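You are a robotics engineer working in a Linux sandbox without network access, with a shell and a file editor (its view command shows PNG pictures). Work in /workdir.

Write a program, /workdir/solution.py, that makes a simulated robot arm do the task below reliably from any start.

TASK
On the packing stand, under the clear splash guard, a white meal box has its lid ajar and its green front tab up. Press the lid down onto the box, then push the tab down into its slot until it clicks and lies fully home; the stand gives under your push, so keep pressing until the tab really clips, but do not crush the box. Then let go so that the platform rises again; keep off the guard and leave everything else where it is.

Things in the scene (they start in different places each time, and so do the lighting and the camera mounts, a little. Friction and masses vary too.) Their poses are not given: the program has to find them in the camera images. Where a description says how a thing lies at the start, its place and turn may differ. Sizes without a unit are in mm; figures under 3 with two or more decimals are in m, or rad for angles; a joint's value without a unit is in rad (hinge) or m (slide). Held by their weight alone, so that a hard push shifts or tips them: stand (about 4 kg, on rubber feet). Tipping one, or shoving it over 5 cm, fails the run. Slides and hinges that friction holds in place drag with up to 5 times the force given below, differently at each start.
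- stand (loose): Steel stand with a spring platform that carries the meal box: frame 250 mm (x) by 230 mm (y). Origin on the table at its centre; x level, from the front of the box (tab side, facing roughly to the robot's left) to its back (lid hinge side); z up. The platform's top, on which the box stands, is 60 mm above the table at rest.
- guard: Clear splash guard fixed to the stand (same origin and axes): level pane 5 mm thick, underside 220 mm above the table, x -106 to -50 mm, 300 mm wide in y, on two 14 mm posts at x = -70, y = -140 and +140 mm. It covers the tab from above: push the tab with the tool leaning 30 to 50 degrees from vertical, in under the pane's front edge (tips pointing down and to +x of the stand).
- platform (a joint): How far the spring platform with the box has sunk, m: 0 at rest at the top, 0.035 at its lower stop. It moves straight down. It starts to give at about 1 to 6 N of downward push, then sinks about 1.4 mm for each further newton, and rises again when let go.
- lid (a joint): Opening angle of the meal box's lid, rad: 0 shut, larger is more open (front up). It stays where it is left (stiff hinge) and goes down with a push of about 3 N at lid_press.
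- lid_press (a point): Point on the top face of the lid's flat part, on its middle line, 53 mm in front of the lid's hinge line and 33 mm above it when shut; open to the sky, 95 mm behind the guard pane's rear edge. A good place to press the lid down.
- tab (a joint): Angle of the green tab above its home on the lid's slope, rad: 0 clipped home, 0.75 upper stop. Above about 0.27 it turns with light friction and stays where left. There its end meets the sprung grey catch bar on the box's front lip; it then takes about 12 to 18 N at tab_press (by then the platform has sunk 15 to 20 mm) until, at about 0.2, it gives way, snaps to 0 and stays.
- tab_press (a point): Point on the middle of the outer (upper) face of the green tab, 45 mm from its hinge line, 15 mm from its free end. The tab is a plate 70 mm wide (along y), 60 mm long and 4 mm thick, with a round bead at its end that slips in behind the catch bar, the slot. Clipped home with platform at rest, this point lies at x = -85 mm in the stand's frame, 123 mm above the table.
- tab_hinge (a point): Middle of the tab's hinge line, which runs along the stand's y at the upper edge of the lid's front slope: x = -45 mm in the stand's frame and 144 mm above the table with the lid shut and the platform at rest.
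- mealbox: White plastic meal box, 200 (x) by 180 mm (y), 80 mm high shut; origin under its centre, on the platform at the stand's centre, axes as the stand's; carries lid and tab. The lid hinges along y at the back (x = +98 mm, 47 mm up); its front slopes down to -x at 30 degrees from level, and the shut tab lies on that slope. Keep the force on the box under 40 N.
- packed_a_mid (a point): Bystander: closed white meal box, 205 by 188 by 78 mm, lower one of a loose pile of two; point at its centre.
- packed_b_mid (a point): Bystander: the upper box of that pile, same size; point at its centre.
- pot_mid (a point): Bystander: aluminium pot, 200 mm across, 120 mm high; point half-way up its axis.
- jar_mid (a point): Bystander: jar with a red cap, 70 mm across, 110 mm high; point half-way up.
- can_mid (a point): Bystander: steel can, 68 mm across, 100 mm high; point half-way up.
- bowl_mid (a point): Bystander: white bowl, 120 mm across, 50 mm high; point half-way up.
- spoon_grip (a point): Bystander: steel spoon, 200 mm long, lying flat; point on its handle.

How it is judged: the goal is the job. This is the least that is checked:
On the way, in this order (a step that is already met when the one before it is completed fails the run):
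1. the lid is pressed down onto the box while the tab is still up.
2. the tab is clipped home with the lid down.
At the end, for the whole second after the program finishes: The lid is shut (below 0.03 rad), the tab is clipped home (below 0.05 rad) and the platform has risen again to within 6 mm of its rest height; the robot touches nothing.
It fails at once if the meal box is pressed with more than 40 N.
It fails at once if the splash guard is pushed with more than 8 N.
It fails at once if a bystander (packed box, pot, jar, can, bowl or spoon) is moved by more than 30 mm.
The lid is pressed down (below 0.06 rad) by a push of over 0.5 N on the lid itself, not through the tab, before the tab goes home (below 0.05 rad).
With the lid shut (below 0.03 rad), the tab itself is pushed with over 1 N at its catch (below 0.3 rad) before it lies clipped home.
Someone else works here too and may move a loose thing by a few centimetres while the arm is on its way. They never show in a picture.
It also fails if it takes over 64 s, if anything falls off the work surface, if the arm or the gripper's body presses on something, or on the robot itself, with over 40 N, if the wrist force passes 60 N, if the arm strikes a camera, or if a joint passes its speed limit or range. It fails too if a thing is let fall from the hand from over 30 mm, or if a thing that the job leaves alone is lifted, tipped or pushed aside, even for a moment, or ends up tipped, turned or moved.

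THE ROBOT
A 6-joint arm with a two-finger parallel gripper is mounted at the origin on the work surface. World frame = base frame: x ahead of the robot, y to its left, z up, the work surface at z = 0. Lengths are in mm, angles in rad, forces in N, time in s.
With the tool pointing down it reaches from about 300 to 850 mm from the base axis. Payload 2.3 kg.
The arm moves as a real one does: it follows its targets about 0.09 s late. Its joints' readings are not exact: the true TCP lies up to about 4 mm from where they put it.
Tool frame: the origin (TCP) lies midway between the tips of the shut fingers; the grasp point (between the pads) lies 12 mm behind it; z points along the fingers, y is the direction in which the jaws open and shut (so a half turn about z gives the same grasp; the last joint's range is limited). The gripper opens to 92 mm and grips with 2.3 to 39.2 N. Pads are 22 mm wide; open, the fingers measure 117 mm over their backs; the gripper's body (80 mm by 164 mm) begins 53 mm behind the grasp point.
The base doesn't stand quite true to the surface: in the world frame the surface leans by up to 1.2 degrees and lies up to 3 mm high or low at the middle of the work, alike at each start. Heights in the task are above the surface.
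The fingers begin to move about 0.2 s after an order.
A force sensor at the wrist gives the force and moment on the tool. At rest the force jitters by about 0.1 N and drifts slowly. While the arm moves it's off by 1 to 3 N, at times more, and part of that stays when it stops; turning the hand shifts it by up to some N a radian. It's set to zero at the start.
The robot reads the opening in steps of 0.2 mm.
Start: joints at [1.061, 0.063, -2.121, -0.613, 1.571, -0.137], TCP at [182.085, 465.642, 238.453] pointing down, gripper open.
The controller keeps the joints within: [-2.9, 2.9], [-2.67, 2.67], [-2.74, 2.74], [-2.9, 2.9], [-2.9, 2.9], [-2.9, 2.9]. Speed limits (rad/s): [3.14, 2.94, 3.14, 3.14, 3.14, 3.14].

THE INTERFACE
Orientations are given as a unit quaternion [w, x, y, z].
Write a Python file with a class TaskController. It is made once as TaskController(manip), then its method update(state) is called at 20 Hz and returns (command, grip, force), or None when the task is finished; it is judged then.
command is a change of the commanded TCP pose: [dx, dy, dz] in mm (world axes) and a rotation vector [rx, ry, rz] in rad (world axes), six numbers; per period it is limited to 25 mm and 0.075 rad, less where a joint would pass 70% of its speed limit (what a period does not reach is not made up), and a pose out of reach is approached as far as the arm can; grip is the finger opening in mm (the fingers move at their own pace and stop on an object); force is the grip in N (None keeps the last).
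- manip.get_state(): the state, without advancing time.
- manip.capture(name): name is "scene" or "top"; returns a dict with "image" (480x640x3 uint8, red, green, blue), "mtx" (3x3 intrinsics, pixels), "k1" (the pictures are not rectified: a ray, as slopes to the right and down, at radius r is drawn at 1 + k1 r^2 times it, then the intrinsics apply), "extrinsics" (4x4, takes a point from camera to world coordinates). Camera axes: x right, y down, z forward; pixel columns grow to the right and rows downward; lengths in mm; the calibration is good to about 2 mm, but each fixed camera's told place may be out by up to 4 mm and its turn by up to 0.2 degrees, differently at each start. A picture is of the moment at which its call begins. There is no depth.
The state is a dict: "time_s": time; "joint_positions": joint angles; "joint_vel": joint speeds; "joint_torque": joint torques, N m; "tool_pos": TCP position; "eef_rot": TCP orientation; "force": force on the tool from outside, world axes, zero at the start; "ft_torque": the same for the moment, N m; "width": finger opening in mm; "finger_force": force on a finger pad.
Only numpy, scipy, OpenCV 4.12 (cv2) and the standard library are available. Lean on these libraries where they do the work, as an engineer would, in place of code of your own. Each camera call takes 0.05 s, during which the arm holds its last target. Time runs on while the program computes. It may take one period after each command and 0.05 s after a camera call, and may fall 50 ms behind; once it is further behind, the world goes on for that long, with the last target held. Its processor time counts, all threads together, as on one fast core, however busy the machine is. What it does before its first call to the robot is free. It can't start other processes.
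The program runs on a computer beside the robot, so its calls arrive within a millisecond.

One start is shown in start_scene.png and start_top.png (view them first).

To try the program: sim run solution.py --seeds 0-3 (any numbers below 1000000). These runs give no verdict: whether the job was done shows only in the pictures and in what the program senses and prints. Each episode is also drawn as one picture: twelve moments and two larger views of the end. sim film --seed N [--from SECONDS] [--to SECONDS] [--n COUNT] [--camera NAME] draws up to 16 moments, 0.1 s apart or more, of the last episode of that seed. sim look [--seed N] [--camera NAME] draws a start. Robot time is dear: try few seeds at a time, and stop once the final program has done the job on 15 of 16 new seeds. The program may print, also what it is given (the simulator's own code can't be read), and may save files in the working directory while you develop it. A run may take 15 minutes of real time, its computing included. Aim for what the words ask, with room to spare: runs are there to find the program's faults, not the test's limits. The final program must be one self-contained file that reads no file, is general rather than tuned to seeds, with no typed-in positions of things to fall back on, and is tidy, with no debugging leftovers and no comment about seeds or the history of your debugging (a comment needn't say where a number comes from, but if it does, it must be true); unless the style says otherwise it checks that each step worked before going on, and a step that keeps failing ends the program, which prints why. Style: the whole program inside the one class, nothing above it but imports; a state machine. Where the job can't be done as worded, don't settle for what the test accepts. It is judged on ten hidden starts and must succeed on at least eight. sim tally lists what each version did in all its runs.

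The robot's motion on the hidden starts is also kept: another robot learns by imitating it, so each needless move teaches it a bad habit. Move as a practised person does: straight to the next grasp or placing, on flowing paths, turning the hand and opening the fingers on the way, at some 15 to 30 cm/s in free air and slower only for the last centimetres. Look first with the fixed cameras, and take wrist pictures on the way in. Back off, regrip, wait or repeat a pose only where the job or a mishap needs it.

View /workdir/start_scene.png

View /workdir/start_top.png

```bash
cd /workdir; ls -la; sim --help; sim run --help; sim look --help; sim film --help; nproc; python3 -c "import cv2,scipy,numpy;print(cv2.__version__,scipy.__version__,numpy.__version__)"
```

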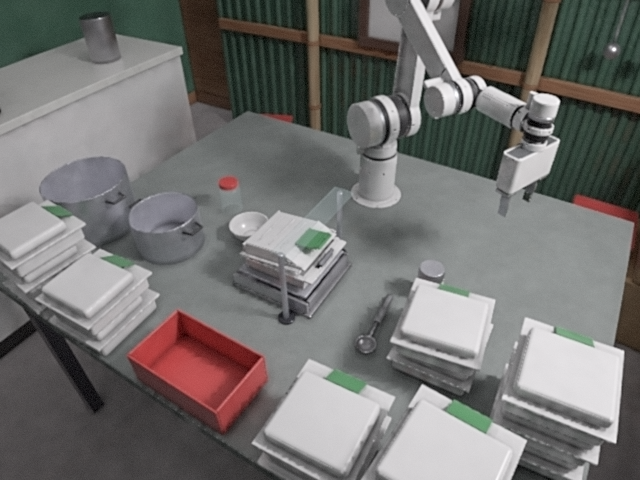

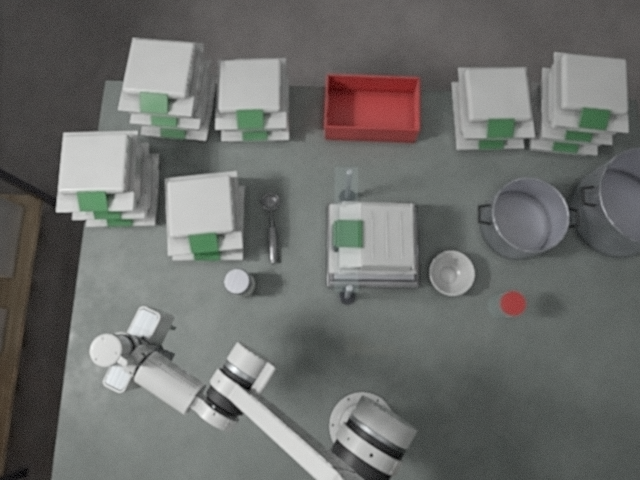

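```text
total 852
drwxr-xr-x  3 agent agent   4096 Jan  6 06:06 .
drwxr-xr-x 23 root  root    4096 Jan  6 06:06 ..
drwxr-xr-x  2 agent agent   4096 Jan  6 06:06 pics
-rw-r--r--  1 agent agent 442328 Jan  1  1970 start_scene.png
-rw-r--r--  1 agent agent 414894 Jan  1  1970 start_top.png
usage: sim [-h] {run,look,film,tally} ...

positional arguments:
  {run,look,film,tally}

options:
  -h, --help            show this help message and exit
usage: sim run [-h] [--seeds SEEDS] [--film] program

positional arguments:
  program

options:
  -h, --help     show this help message and exit
  --seeds SEEDS
  --film
usage: sim look [-h] [--seed SEED] [--camera CAMERA]

options:
  -h, --help       show this help message and exit
  --seed SEED
  --camera CAMERA
usage: sim film [-h] [--seed SEED] [--from START] [--to STOP] [--n N]
                [--camera CAMERA]

options:
  -h, --help       show this help message and exit
  --seed SEED
  --from START
  --to STOP
  --n N
  --camera CAMERA
4
4.12.0 1.16.1 2.3.5
```

```bash
cd /workdir; mkdir -p data; cat > cap.py <<'E'
import numpy as np, pickle, os, time
class TaskController:
    def __init__(s, m):
        s.m=m
    def update(s, st):
        d={n:[s.m.capture(n) for _ in range(3)] for n in ("top","scene")}
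        d['st']=st
        h=int(d['top'][0]['extrinsics'][0,3]*1000)
        k=len(os.listdir('data'))
        pickle.dump(d,open(f'data/c{k}_{h}.pkl','wb'))
        print(k,h,st)
        for n in ("top","scene"): print({a:np.round(b,3).tolist() for a,b in d[n][0].items() if a!='image'})
        return None
E
sim run cap.py --seeds 0-7; ls data pics
```

```text
seed 0: ran (1.6 s)
  peaks (forces smoothed over 0.04 s; joint_speed as a share of its limit): {'wrist_N': 0.02, 'joint_speed': 0.0}
  printed:
    1 189626 {'time_s': 0.0, 'joint_positions': array([ 1.061002  ,  0.0634155 , -2.12078279, -0.61256044,  1.57080402,
           -0.13700907]), 'joint_vel': array([ 0.00025136, -0.00033681, -0.00035163, -0.00064851, -0.00044735,
            0.00010662]), 'joint_torque': array([-1.33066950e-01, -1.82314487e+01,  1.57716488e+01, -3.71208258e+00,
           -1.11609867e-02,  5.17059620e-03]), 'tool_pos': array([181.99815984, 465.48958783, 238.27115141]), 'eef_rot': array([ 1.84104971e-04,  8.25896651e-01,  5.63821377e-01, -3.78363988e-04]), 'force': array([0., 0., 0.]), 'ft_torque': array([-5.20219994e-05, -7.31966152e-04,  4.42773938e-04]), 'finger_force': 0.0, 'width': 91.90799999999999}
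    {'mtx': [[510.203, 0.0, 330.666], [0.0, 510.203, 238.024], [0.0, 0.0, 1.0]], 'k1': -0.038, 'extrinsics': [[0.022, -0.976, 0.215, 189.627], [-1.0, -0.021, 0.007, 70.869], [-0.002, -0.215, -0.977, 1374.681], [0.0, 0.0, 0.0, 1.0]]}
    {'mtx': [[474.187, 0.0, 322.543], [0.0, 474.187, 243.611], [0.0, 0.0, 1.0]], 'k1': -0.08, 'extrinsics': [[-0.515, 0.574, -0.637, 1239.553], [0.857, 0.358, -0.37, 530.148], [0.015, -0.736, -0.677, 948.559], [0.0, 0.0, 0.0, 1.0]]}
seed 1: ran (1.6 s)
  peaks (forces smoothed over 0.04 s; joint_speed as a share of its limit): {'wrist_N': 0.02, 'joint_speed': 0.0}
  printed:
    2 191330 {'time_s': 0.0, 'joint_positions': array([ 1.0610062 ,  0.06341935, -2.12078865, -0.61256463,  1.57080521,
           -0.13699796]), 'joint_vel': array([-2.10616681e-04, -1.11514725e-05, -2.53102676e-04, -3.98275968e-04,
            8.38171514e-04,  6.89518794e-04]), 'joint_torque': array([-1.30198170e-01, -1.82487962e+01,  1.57781964e+01, -3.71011795e+00,
            3.45767739e-03,  1.21983224e-02]), 'tool_pos': array([181.9951967 , 465.489087  , 238.26736257]), 'eef_rot': array([ 1.84808502e-04,  8.25898598e-01,  5.63818523e-01, -3.81100751e-04]), 'force': array([0., 0., 0.]), 'ft_torque': array([0.0084839 , 0.00565561, 0.00319683]), 'finger_force': 0.0, 'width': 91.90799999999999}
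    {'mtx': [[510.203, 0.0, 330.666], [0.0, 510.203, 238.024], [0.0, 0.0, 1.0]], 'k1': -0.038, 'extrinsics': [[-0.098, -0.97, 0.221, 191.33], [-0.995, 0.096, -0.017, 90.885], [-0.005, -0.221, -0.975, 1358.258], [0.0, 0.0, 0.0, 1.0]]}
    {'mtx': [[474.187, 0.0, 322.543], [0.0, 474.187, 243.611], [0.0, 0.0, 1.0]], 'k1': -0.08, 'extrinsics': [[-0.535, 0.586, -0.608, 1222.858], [0.845, 0.366, -0.391, 550.297], [-0.007, -0.723, -0.69, 951.16], [0.0, 0.0, 0.0, 1.0]]}
seed 2: ran (1.6 s)
  peaks (forces smoothed over 0.04 s; joint_speed as a share of its limit): {'wrist_N': 0.02, 'joint_speed': 0.0}
  printed:
    0 187387 {'time_s': 0.0, 'joint_positions': array([ 1.06101186,  0.0634195 , -2.12078594, -0.61256084,  1.57080064,
           -0.13699459]), 'joint_vel': array([-0.00029392, -0.00042825,  0.00074219, -0.00012944,  0.00051447,
           -0.00038461]), 'joint_torque': array([-1.33019425e-01, -1.82604574e+01,  1.57711318e+01, -3.71234630e+00,
           -9.96059823e-03, -9.65043147e-03]), 'tool_pos': array([181.99356789, 465.48984211, 238.26776719]), 'eef_rot': array([ 1.87130354e-04,  8.25897953e-01,  5.63819467e-01, -3.80632585e-04]), 'force': array([0., 0., 0.]), 'ft_torque': array([-0.00013024,  0.00123253,  0.00092944]), 'finger_force': 0.0, 'width': 91.90799999999999}
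    {'mtx': [[510.203, 0.0, 330.666], [0.0, 510.203, 238.024], [0.0, 0.0, 1.0]], 'k1': -0.038, 'extrinsics': [[0.122, -0.969, 0.216, 187.387], [-0.993, -0.117, 0.033, 63.189], [-0.007, -0.218, -0.976, 1357.141], [0.0, 0.0, 0.0, 1.0]]}
    {'mtx': [[474.187, 0.0, 322.543], [0.0, 474.187, 243.611], [0.0, 0.0, 1.0]], 'k1': -0.08, 'extrinsics': [[-0.546, 0.558, -0.624, 1212.688], [0.837, 0.385, -0.389, 554.793], [0.023, -0.735, -0.677, 945.421], [0.0, 0.0, 0.0, 1.0]]}
seed 3: ran (1.6 s)
  peaks (forces smoothed over 0.04 s; joint_speed as a share of its limit): {'wrist_N': 0.02, 'joint_speed': 0.0}
  printed:
    3 216787 {'time_s': 0.0, 'joint_positions': array([ 1.06100778,  0.06341874, -2.12079014, -0.61256131,  1.57081086,
           -0.13700017]), 'joint_vel': array([-4.03942769e-04,  2.04869941e-04,  3.90479576e-04,  3.54433939e-06,
           -2.22956761e-05, -2.27724249e-04]), 'joint_torque': array([-1.44091748e-01, -1.82800493e+01,  1.57681515e+01, -3.69750454e+00,
           -3.71792392e-03, -2.01818645e-03]), 'tool_pos': array([181.9927306 , 465.48883772, 238.26626226]), 'eef_rot': array([ 1.83212591e-04,  8.25897528e-01,  5.63820088e-01, -3.84238145e-04]), 'force': array([0., 0., 0.]), 'ft_torque': array([-0.00667891,  0.0010461 ,  0.0050915 ]), 'finger_force': 0.0, 'width': 91.90799999999999}
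    {'mtx': [[510.203, 0.0, 330.666], [0.0, 510.203, 238.024], [0.0, 0.0, 1.0]], 'k1': -0.038, 'extrinsics': [[0.015, -0.984, 0.178, 216.787], [-1.0, -0.013, 0.012, 59.358], [-0.01, -0.179, -0.984, 1390.221], [0.0, 0.0, 0.0, 1.0]]}
    {'mtx': [[474.187, 0.0, 322.543], [0.0, 474.187, 243.611], [0.0, 0.0, 1.0]], 'k1': -0.08, 'extrinsics': [[-0.546, 0.555, -0.628, 1229.049], [0.838, 0.367, -0.405, 554.129], [0.006, -0.747, -0.665, 945.825], [0.0, 0.0, 0.0, 1.0]]}
seed 4: ran (1.6 s)
  peaks (forces smoothed over 0.04 s; joint_speed as a share of its limit): {'wrist_N': 0.02, 'joint_speed': 0.0}
  printed:
    7 207802 {'time_s': 0.0, 'joint_positions': array([ 1.06100719,  0.06341953, -2.12078713, -0.61255795,  1.57080608,
           -0.13700046]), 'joint_vel': array([-1.55721378e-04,  2.92785002e-05,  1.27351918e-04, -6.68668963e-04,
           -1.98660587e-04,  2.65526053e-04]), 'joint_torque': array([-1.35326533e-01, -1.82707217e+01,  1.57680922e+01, -3.70710014e+00,
           -2.17915556e-02, -7.36032181e-03]), 'tool_pos': array([181.99414243, 465.48860227, 238.2665815 ]), 'eef_rot': array([ 1.85606584e-04,  8.25897613e-01,  5.63819963e-01, -3.83687171e-04]), 'force': array([0., 0., 0.]), 'ft_torque': array([ 0.00118479, -0.00221594,  0.01036953]), 'finger_force': 0.0, 'width': 91.90799999999999}
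    {'mtx': [[510.203, 0.0, 330.666], [0.0, 510.203, 238.024], [0.0, 0.0, 1.0]], 'k1': -0.038, 'extrinsics': [[-0.028, -0.976, 0.216, 207.803], [-1.0, 0.03, 0.006, 61.859], [-0.012, -0.215, -0.976, 1382.622], [0.0, 0.0, 0.0, 1.0]]}
    {'mtx': [[474.187, 0.0, 322.543], [0.0, 474.187, 243.611], [0.0, 0.0, 1.0]], 'k1': -0.08, 'extrinsics': [[-0.523, 0.539, -0.66, 1252.702], [0.852, 0.353, -0.386, 545.428], [0.025, -0.765, -0.644, 938.163], [0.0, 0.0, 0.0, 1.0]]}
seed 5: ran (1.6 s)
  peaks (forces smoothed over 0.04 s; joint_speed as a share of its limit): {'wrist_N': 0.02, 'joint_speed': 0.0}
  printed:
    5 194380 {'time_s': 0.0, 'joint_positions': array([ 1.0610081 ,  0.06341508, -2.12078822, -0.61256772,  1.57080688,
           -0.13700574]), 'joint_vel': array([ 9.88208445e-05,  5.76130260e-04, -8.32295810e-06, -9.66730682e-04,
            3.15571400e-04,  9.61113757e-05]), 'joint_torque': array([-1.34017984e-01, -1.82949679e+01,  1.57548418e+01, -3.70100273e+00,
           -2.53421803e-02,  6.03791813e-03]), 'tool_pos': array([181.99448929, 465.49050354, 238.27033247]), 'eef_rot': array([ 1.82320817e-04,  8.25895872e-01,  5.63822519e-01, -3.77985744e-04]), 'force': array([0., 0., 0.]), 'ft_torque': array([-0.00997954, -0.00350991, -0.00085139]), 'finger_force': 0.0, 'width': 91.90799999999999}
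    {'mtx': [[510.203, 0.0, 330.666], [0.0, 510.203, 238.024], [0.0, 0.0, 1.0]], 'k1': -0.038, 'extrinsics': [[-0.031, -0.978, 0.207, 194.381], [-1.0, 0.032, -0.0, 70.408], [-0.006, -0.207, -0.978, 1389.874], [0.0, 0.0, 0.0, 1.0]]}
    {'mtx': [[474.187, 0.0, 322.543], [0.0, 474.187, 243.611], [0.0, 0.0, 1.0]], 'k1': -0.08, 'extrinsics': [[-0.537, 0.555, -0.636, 1250.751], [0.844, 0.361, -0.398, 550.086], [0.008, -0.75, -0.662, 945.995], [0.0, 0.0, 0.0, 1.0]]}
seed 6: ran (1.6 s)
  peaks (forces smoothed over 0.04 s; joint_speed as a share of its limit): {'wrist_N': 0.02, 'joint_speed': 0.0}
  printed:
    4 186802 {'time_s': 0.0, 'joint_positions': array([ 1.06100163,  0.06341439, -2.12078837, -0.61256312,  1.57079924,
           -0.13699531]), 'joint_vel': array([-0.00044385,  0.00044706,  0.00036659, -0.00072142, -0.00010434,
            0.00031537]), 'joint_torque': array([-1.39440211e-01, -1.82721180e+01,  1.57702565e+01, -3.69470280e+00,
            2.70014615e-03,  5.79447188e-03]), 'tool_pos': array([181.99846251, 465.48758327, 238.26963171]), 'eef_rot': array([ 1.86647561e-04,  8.25900634e-01,  5.63815541e-01, -3.78102229e-04]), 'force': array([0., 0., 0.]), 'ft_torque': array([ 0.00123434, -0.00667847,  0.00460505]), 'finger_force': 0.0, 'width': 91.90799999999999}
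    {'mtx': [[510.203, 0.0, 330.666], [0.0, 510.203, 238.024], [0.0, 0.0, 1.0]], 'k1': -0.038, 'extrinsics': [[-0.014, -0.972, 0.233, 186.802], [-1.0, 0.013, -0.003, 75.008], [-0.0, -0.233, -0.972, 1355.246], [0.0, 0.0, 0.0, 1.0]]}
    {'mtx': [[474.187, 0.0, 322.543], [0.0, 474.187, 243.611], [0.0, 0.0, 1.0]], 'k1': -0.08, 'extrinsics': [[-0.533, 0.56, -0.634, 1241.179], [0.846, 0.371, -0.384, 556.393], [0.02, -0.741, -0.672, 953.943], [0.0, 0.0, 0.0, 1.0]]}
seed 7: ran (1.6 s)
  peaks (forces smoothed over 0.04 s; joint_speed as a share of its limit): {'wrist_N': 0.02, 'joint_speed': 0.0}
  printed:
    6 176758 {'time_s': 0.0, 'joint_positions': array([ 1.06100317,  0.06341967, -2.12078927, -0.61256933,  1.57080612,
           -0.13700438]), 'joint_vel': array([-0.0003491 , -0.00010368,  0.00035267, -0.00031031,  0.00066362,
           -0.00027954]), 'joint_torque': array([ -0.13567004, -18.25720274,  15.75953393,  -3.68208652,
            -0.02009727,  -0.01851863]), 'tool_pos': array([181.99681429, 465.48930896, 238.26790234]), 'eef_rot': array([ 1.83560585e-04,  8.25897646e-01,  5.63819918e-01, -3.79620042e-04]), 'force': array([0., 0., 0.]), 'ft_torque': array([ 0.00787007, -0.00274317, -0.00726647]), 'finger_force': 0.0, 'width': 91.90799999999999}
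    {'mtx': [[510.203, 0.0, 330.666], [0.0, 510.203, 238.024], [0.0, 0.0, 1.0]], 'k1': -0.038, 'extrinsics': [[0.094, -0.969, 0.231, 176.758], [-0.996, -0.092, 0.021, 71.101], [0.001, -0.231, -0.973, 1366.216], [0.0, 0.0, 0.0, 1.0]]}
    {'mtx': [[474.187, 0.0, 322.543], [0.0, 474.187, 243.611], [0.0, 0.0, 1.0]], 'k1': -0.08, 'extrinsics': [[-0.519, 0.582, -0.626, 1215.064], [0.855, 0.345, -0.388, 535.082], [-0.01, -0.736, -0.677, 925.235], [0.0, 0.0, 0.0, 1.0]]}
8 run
data:
c0_187387.pkl
c1_189626.pkl
c2_191330.pkl
c3_216787.pkl
c4_186802.pkl
c5_194380.pkl
c6_176758.pkl
c7_207802.pkl

pics:
```

```bash
cd /workdir; cat > v.py <<'E'
import pickle,glob,cv2,numpy as np
def proj(c,P):
    E=np.linalg.inv(c['extrinsics']);p=np.atleast_2d(P)@E[:3,:3].T+E[:3,3]
    s=p[:,:2]/p[:,2:];s=s*(1+c['k1']*(s**2).sum(1,keepdims=True))
    return s*c['mtx'][0,0]+c['mtx'][:2,2]
if __name__=="__main__":
  fs=sorted(glob.glob('data/c*.pkl'))
  for n in('top','scene'):
    T=[];F=[]
    for f in fs:
        d=pickle.load(open(f,'rb'));c=d[n][0]
        u,v=proj(c,[530,0,100])[0].astype(int)
        im=c['image'][...,::-1];F.append(im)
        T.append(cv2.resize(im[v-100:v+100,u-100:u+100],None,fx=2.5,fy=2.5,interpolation=cv2.INTER_CUBIC))
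    cv2.imwrite(f'{n}_crop.png',np.vstack([np.hstack(T[:4]),np.hstack(T[4:8])]))
    cv2.imwrite(f'{n}_full.png',np.vstack([np.hstack(F[:3]),np.hstack(F[3:6])]))
E
python3 v.py
```

View /workdir/top_crop.png

View /workdir/scene_crop.png

View /workdir/top_full.png

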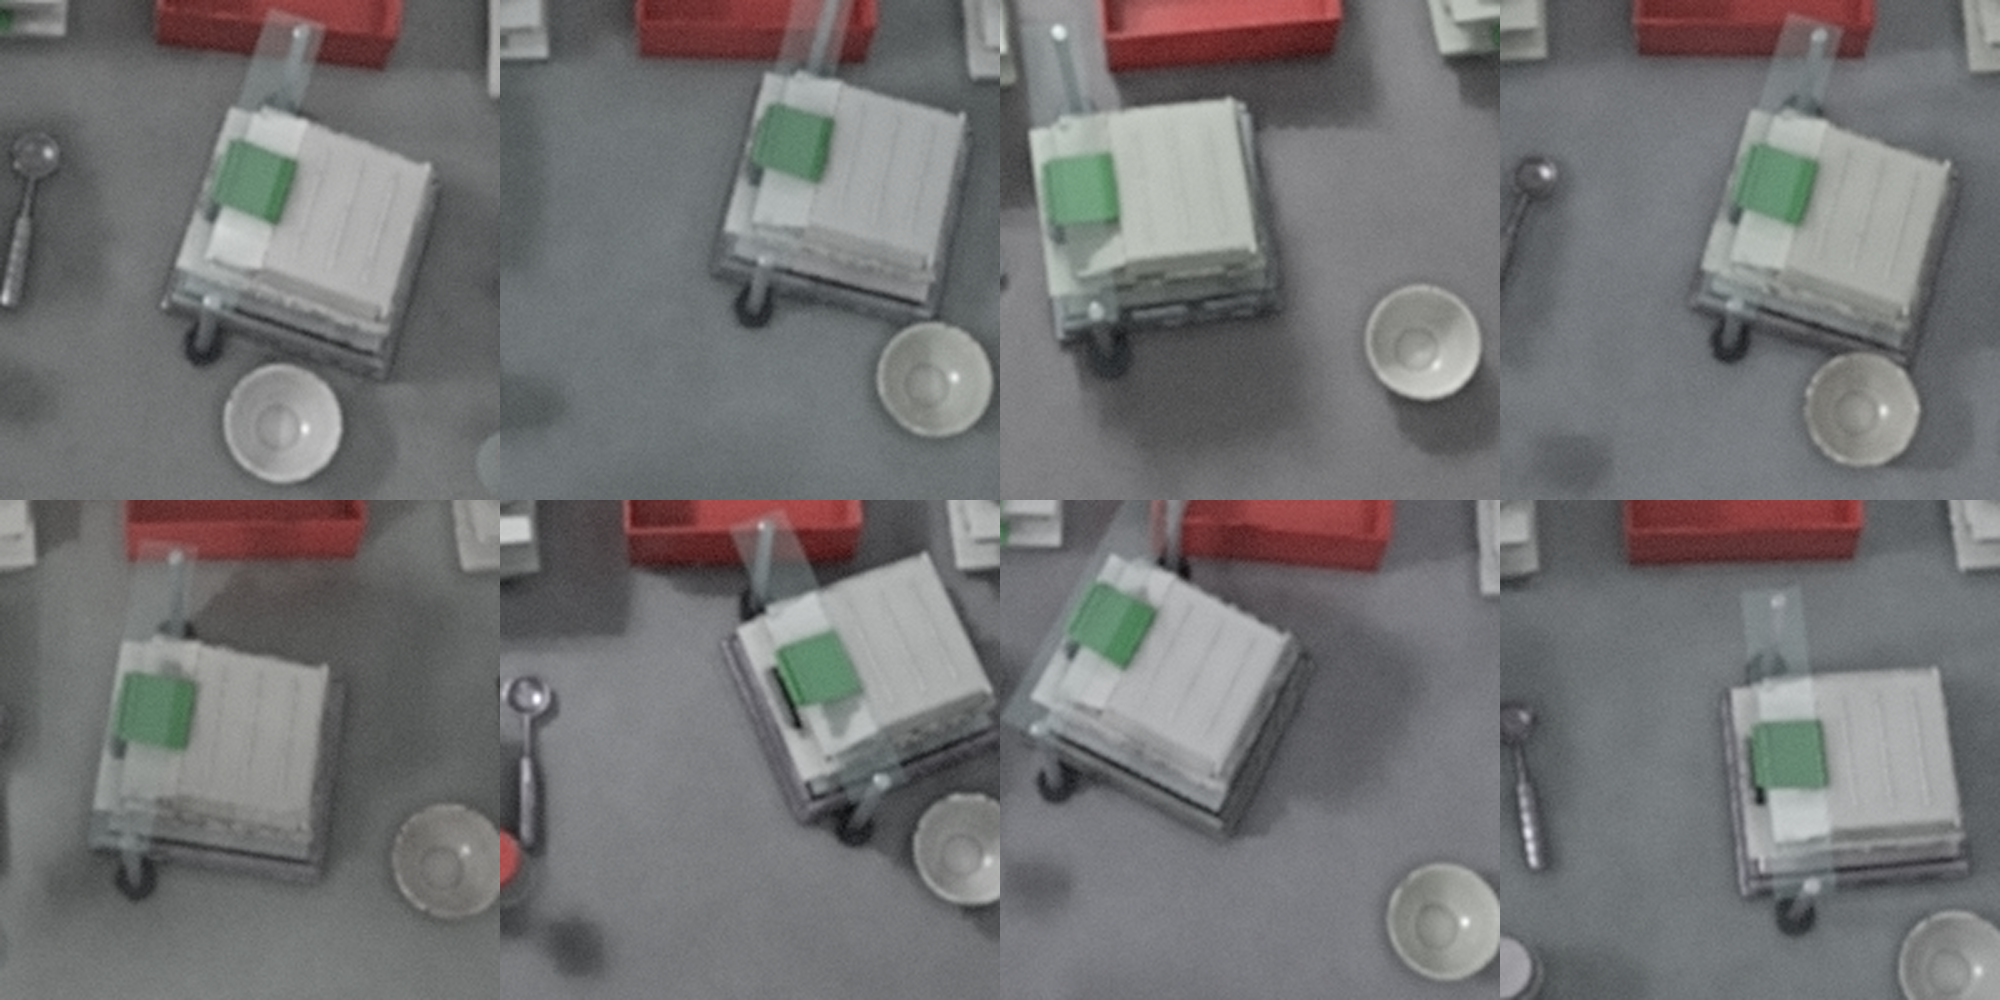

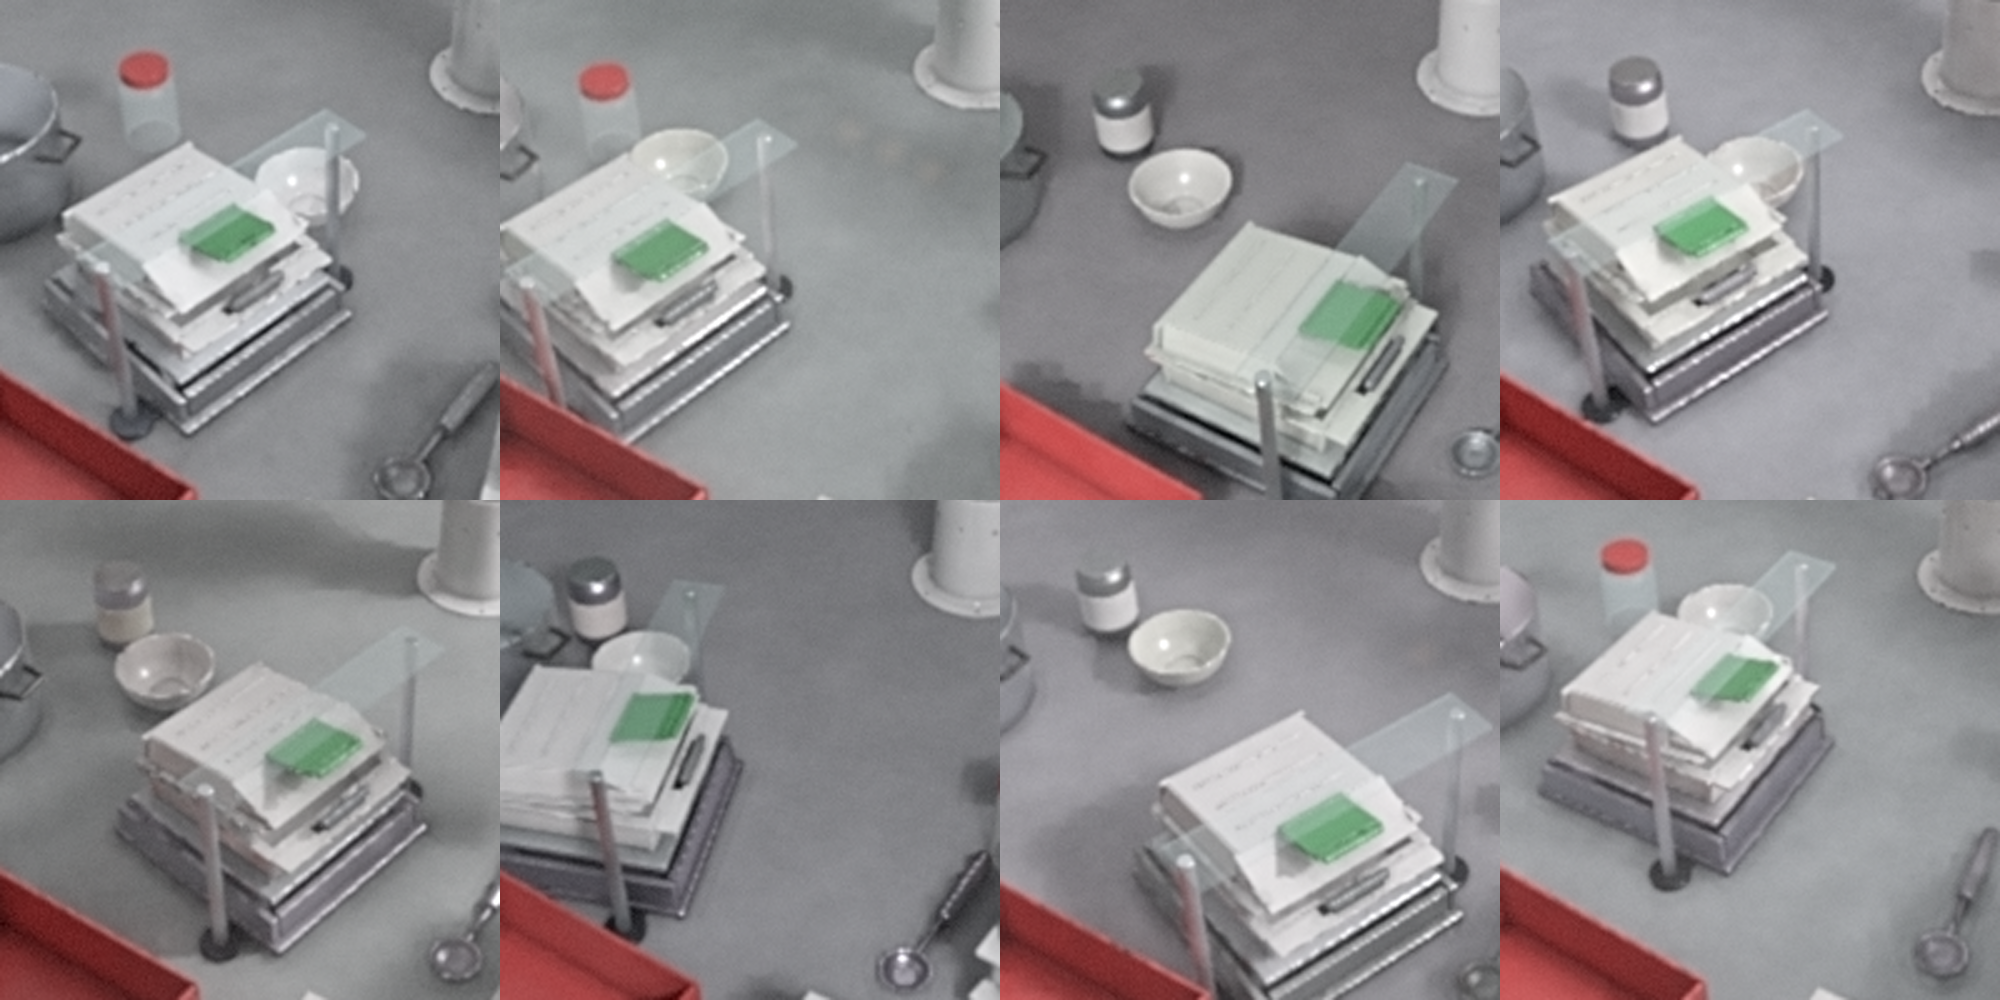

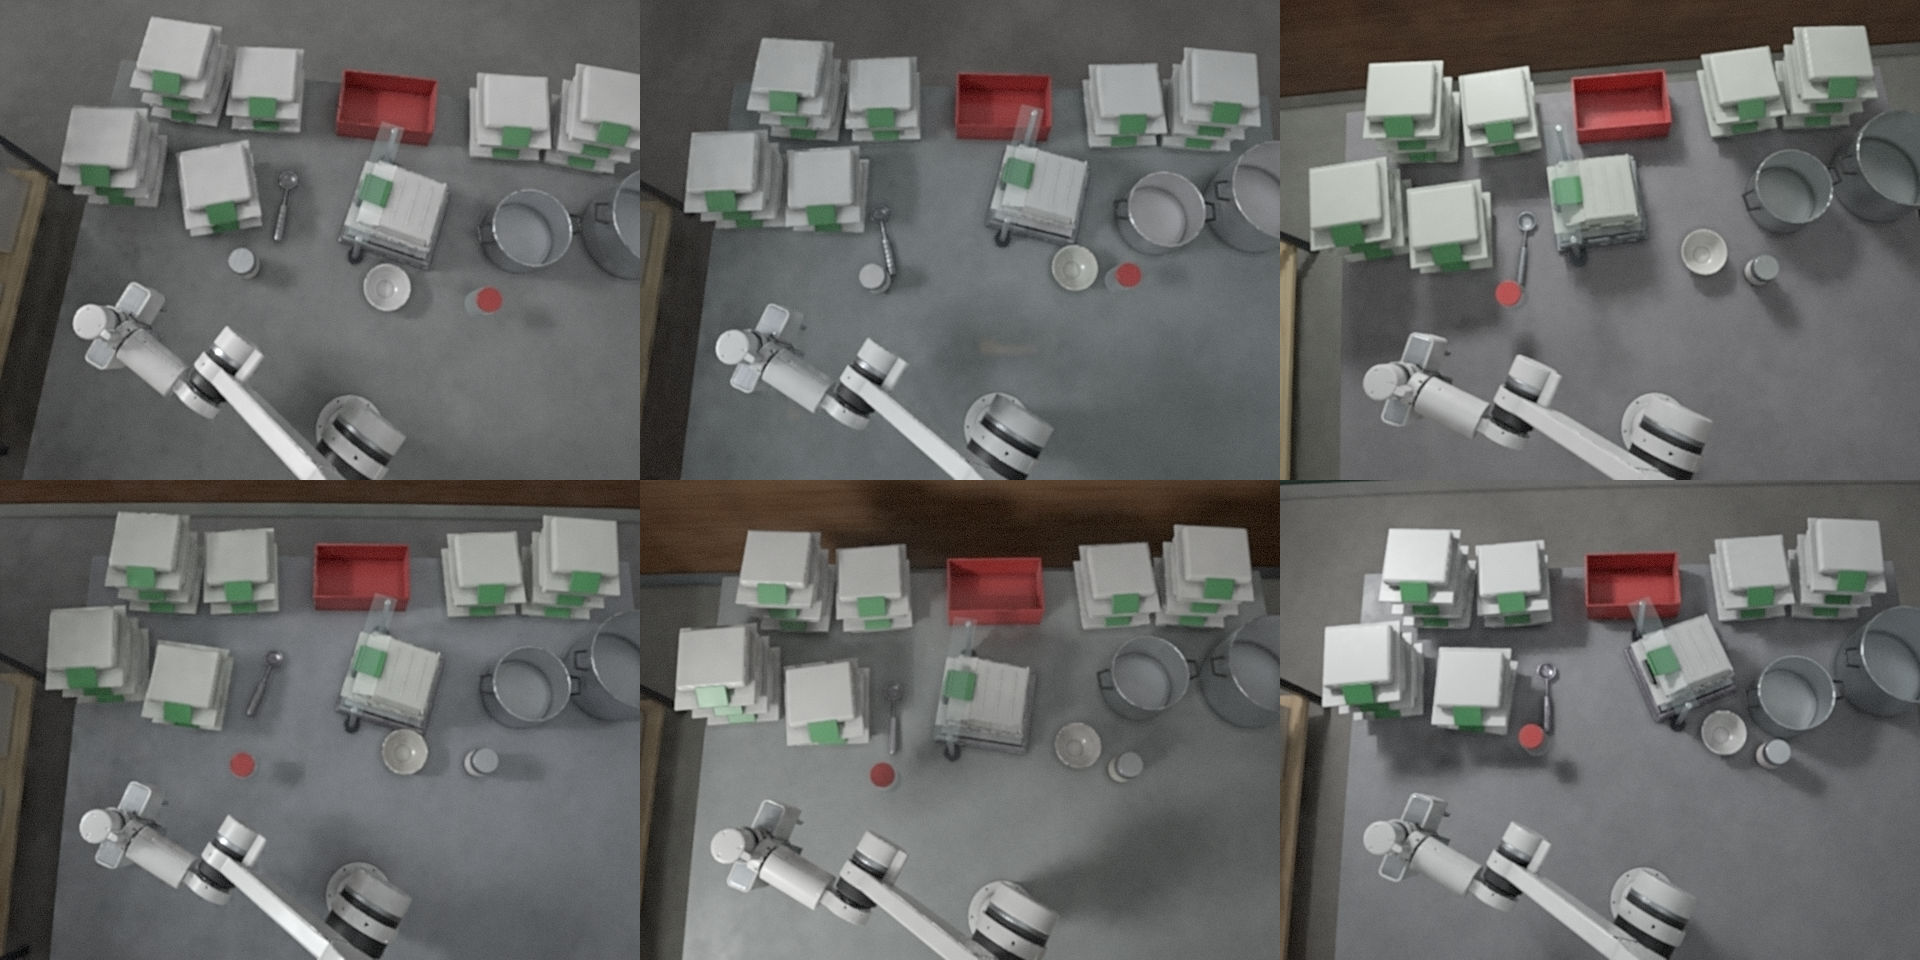

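```bash
cd /workdir; cat > v2.py <<'E'
import pickle,glob,cv2,numpy as np
from v import proj
fs=sorted(glob.glob('data/c*.pkl'))
R=[]
for k,P in((0,[520,-20,100]),(5,[570,-90,100])):
    d=pickle.load(open(fs[k],'rb'));T=[]
    for n in('top','scene'):
        c=d[n][0];im=np.mean([a['image'] for a in d[n]],0).astype(np.uint8)[...,::-1]
        u,v=proj(c,P)[0].astype(int)
        T.append(cv2.resize(im[v-80:v+80,u-80:u+80],None,fx=6,fy=6,interpolation=cv2.INTER_CUBIC))
    R.append(np.hstack(T))
cv2.imwrite('z.png',np.vstack(R))
E
python3 v2.py
```

View /workdir/z.png

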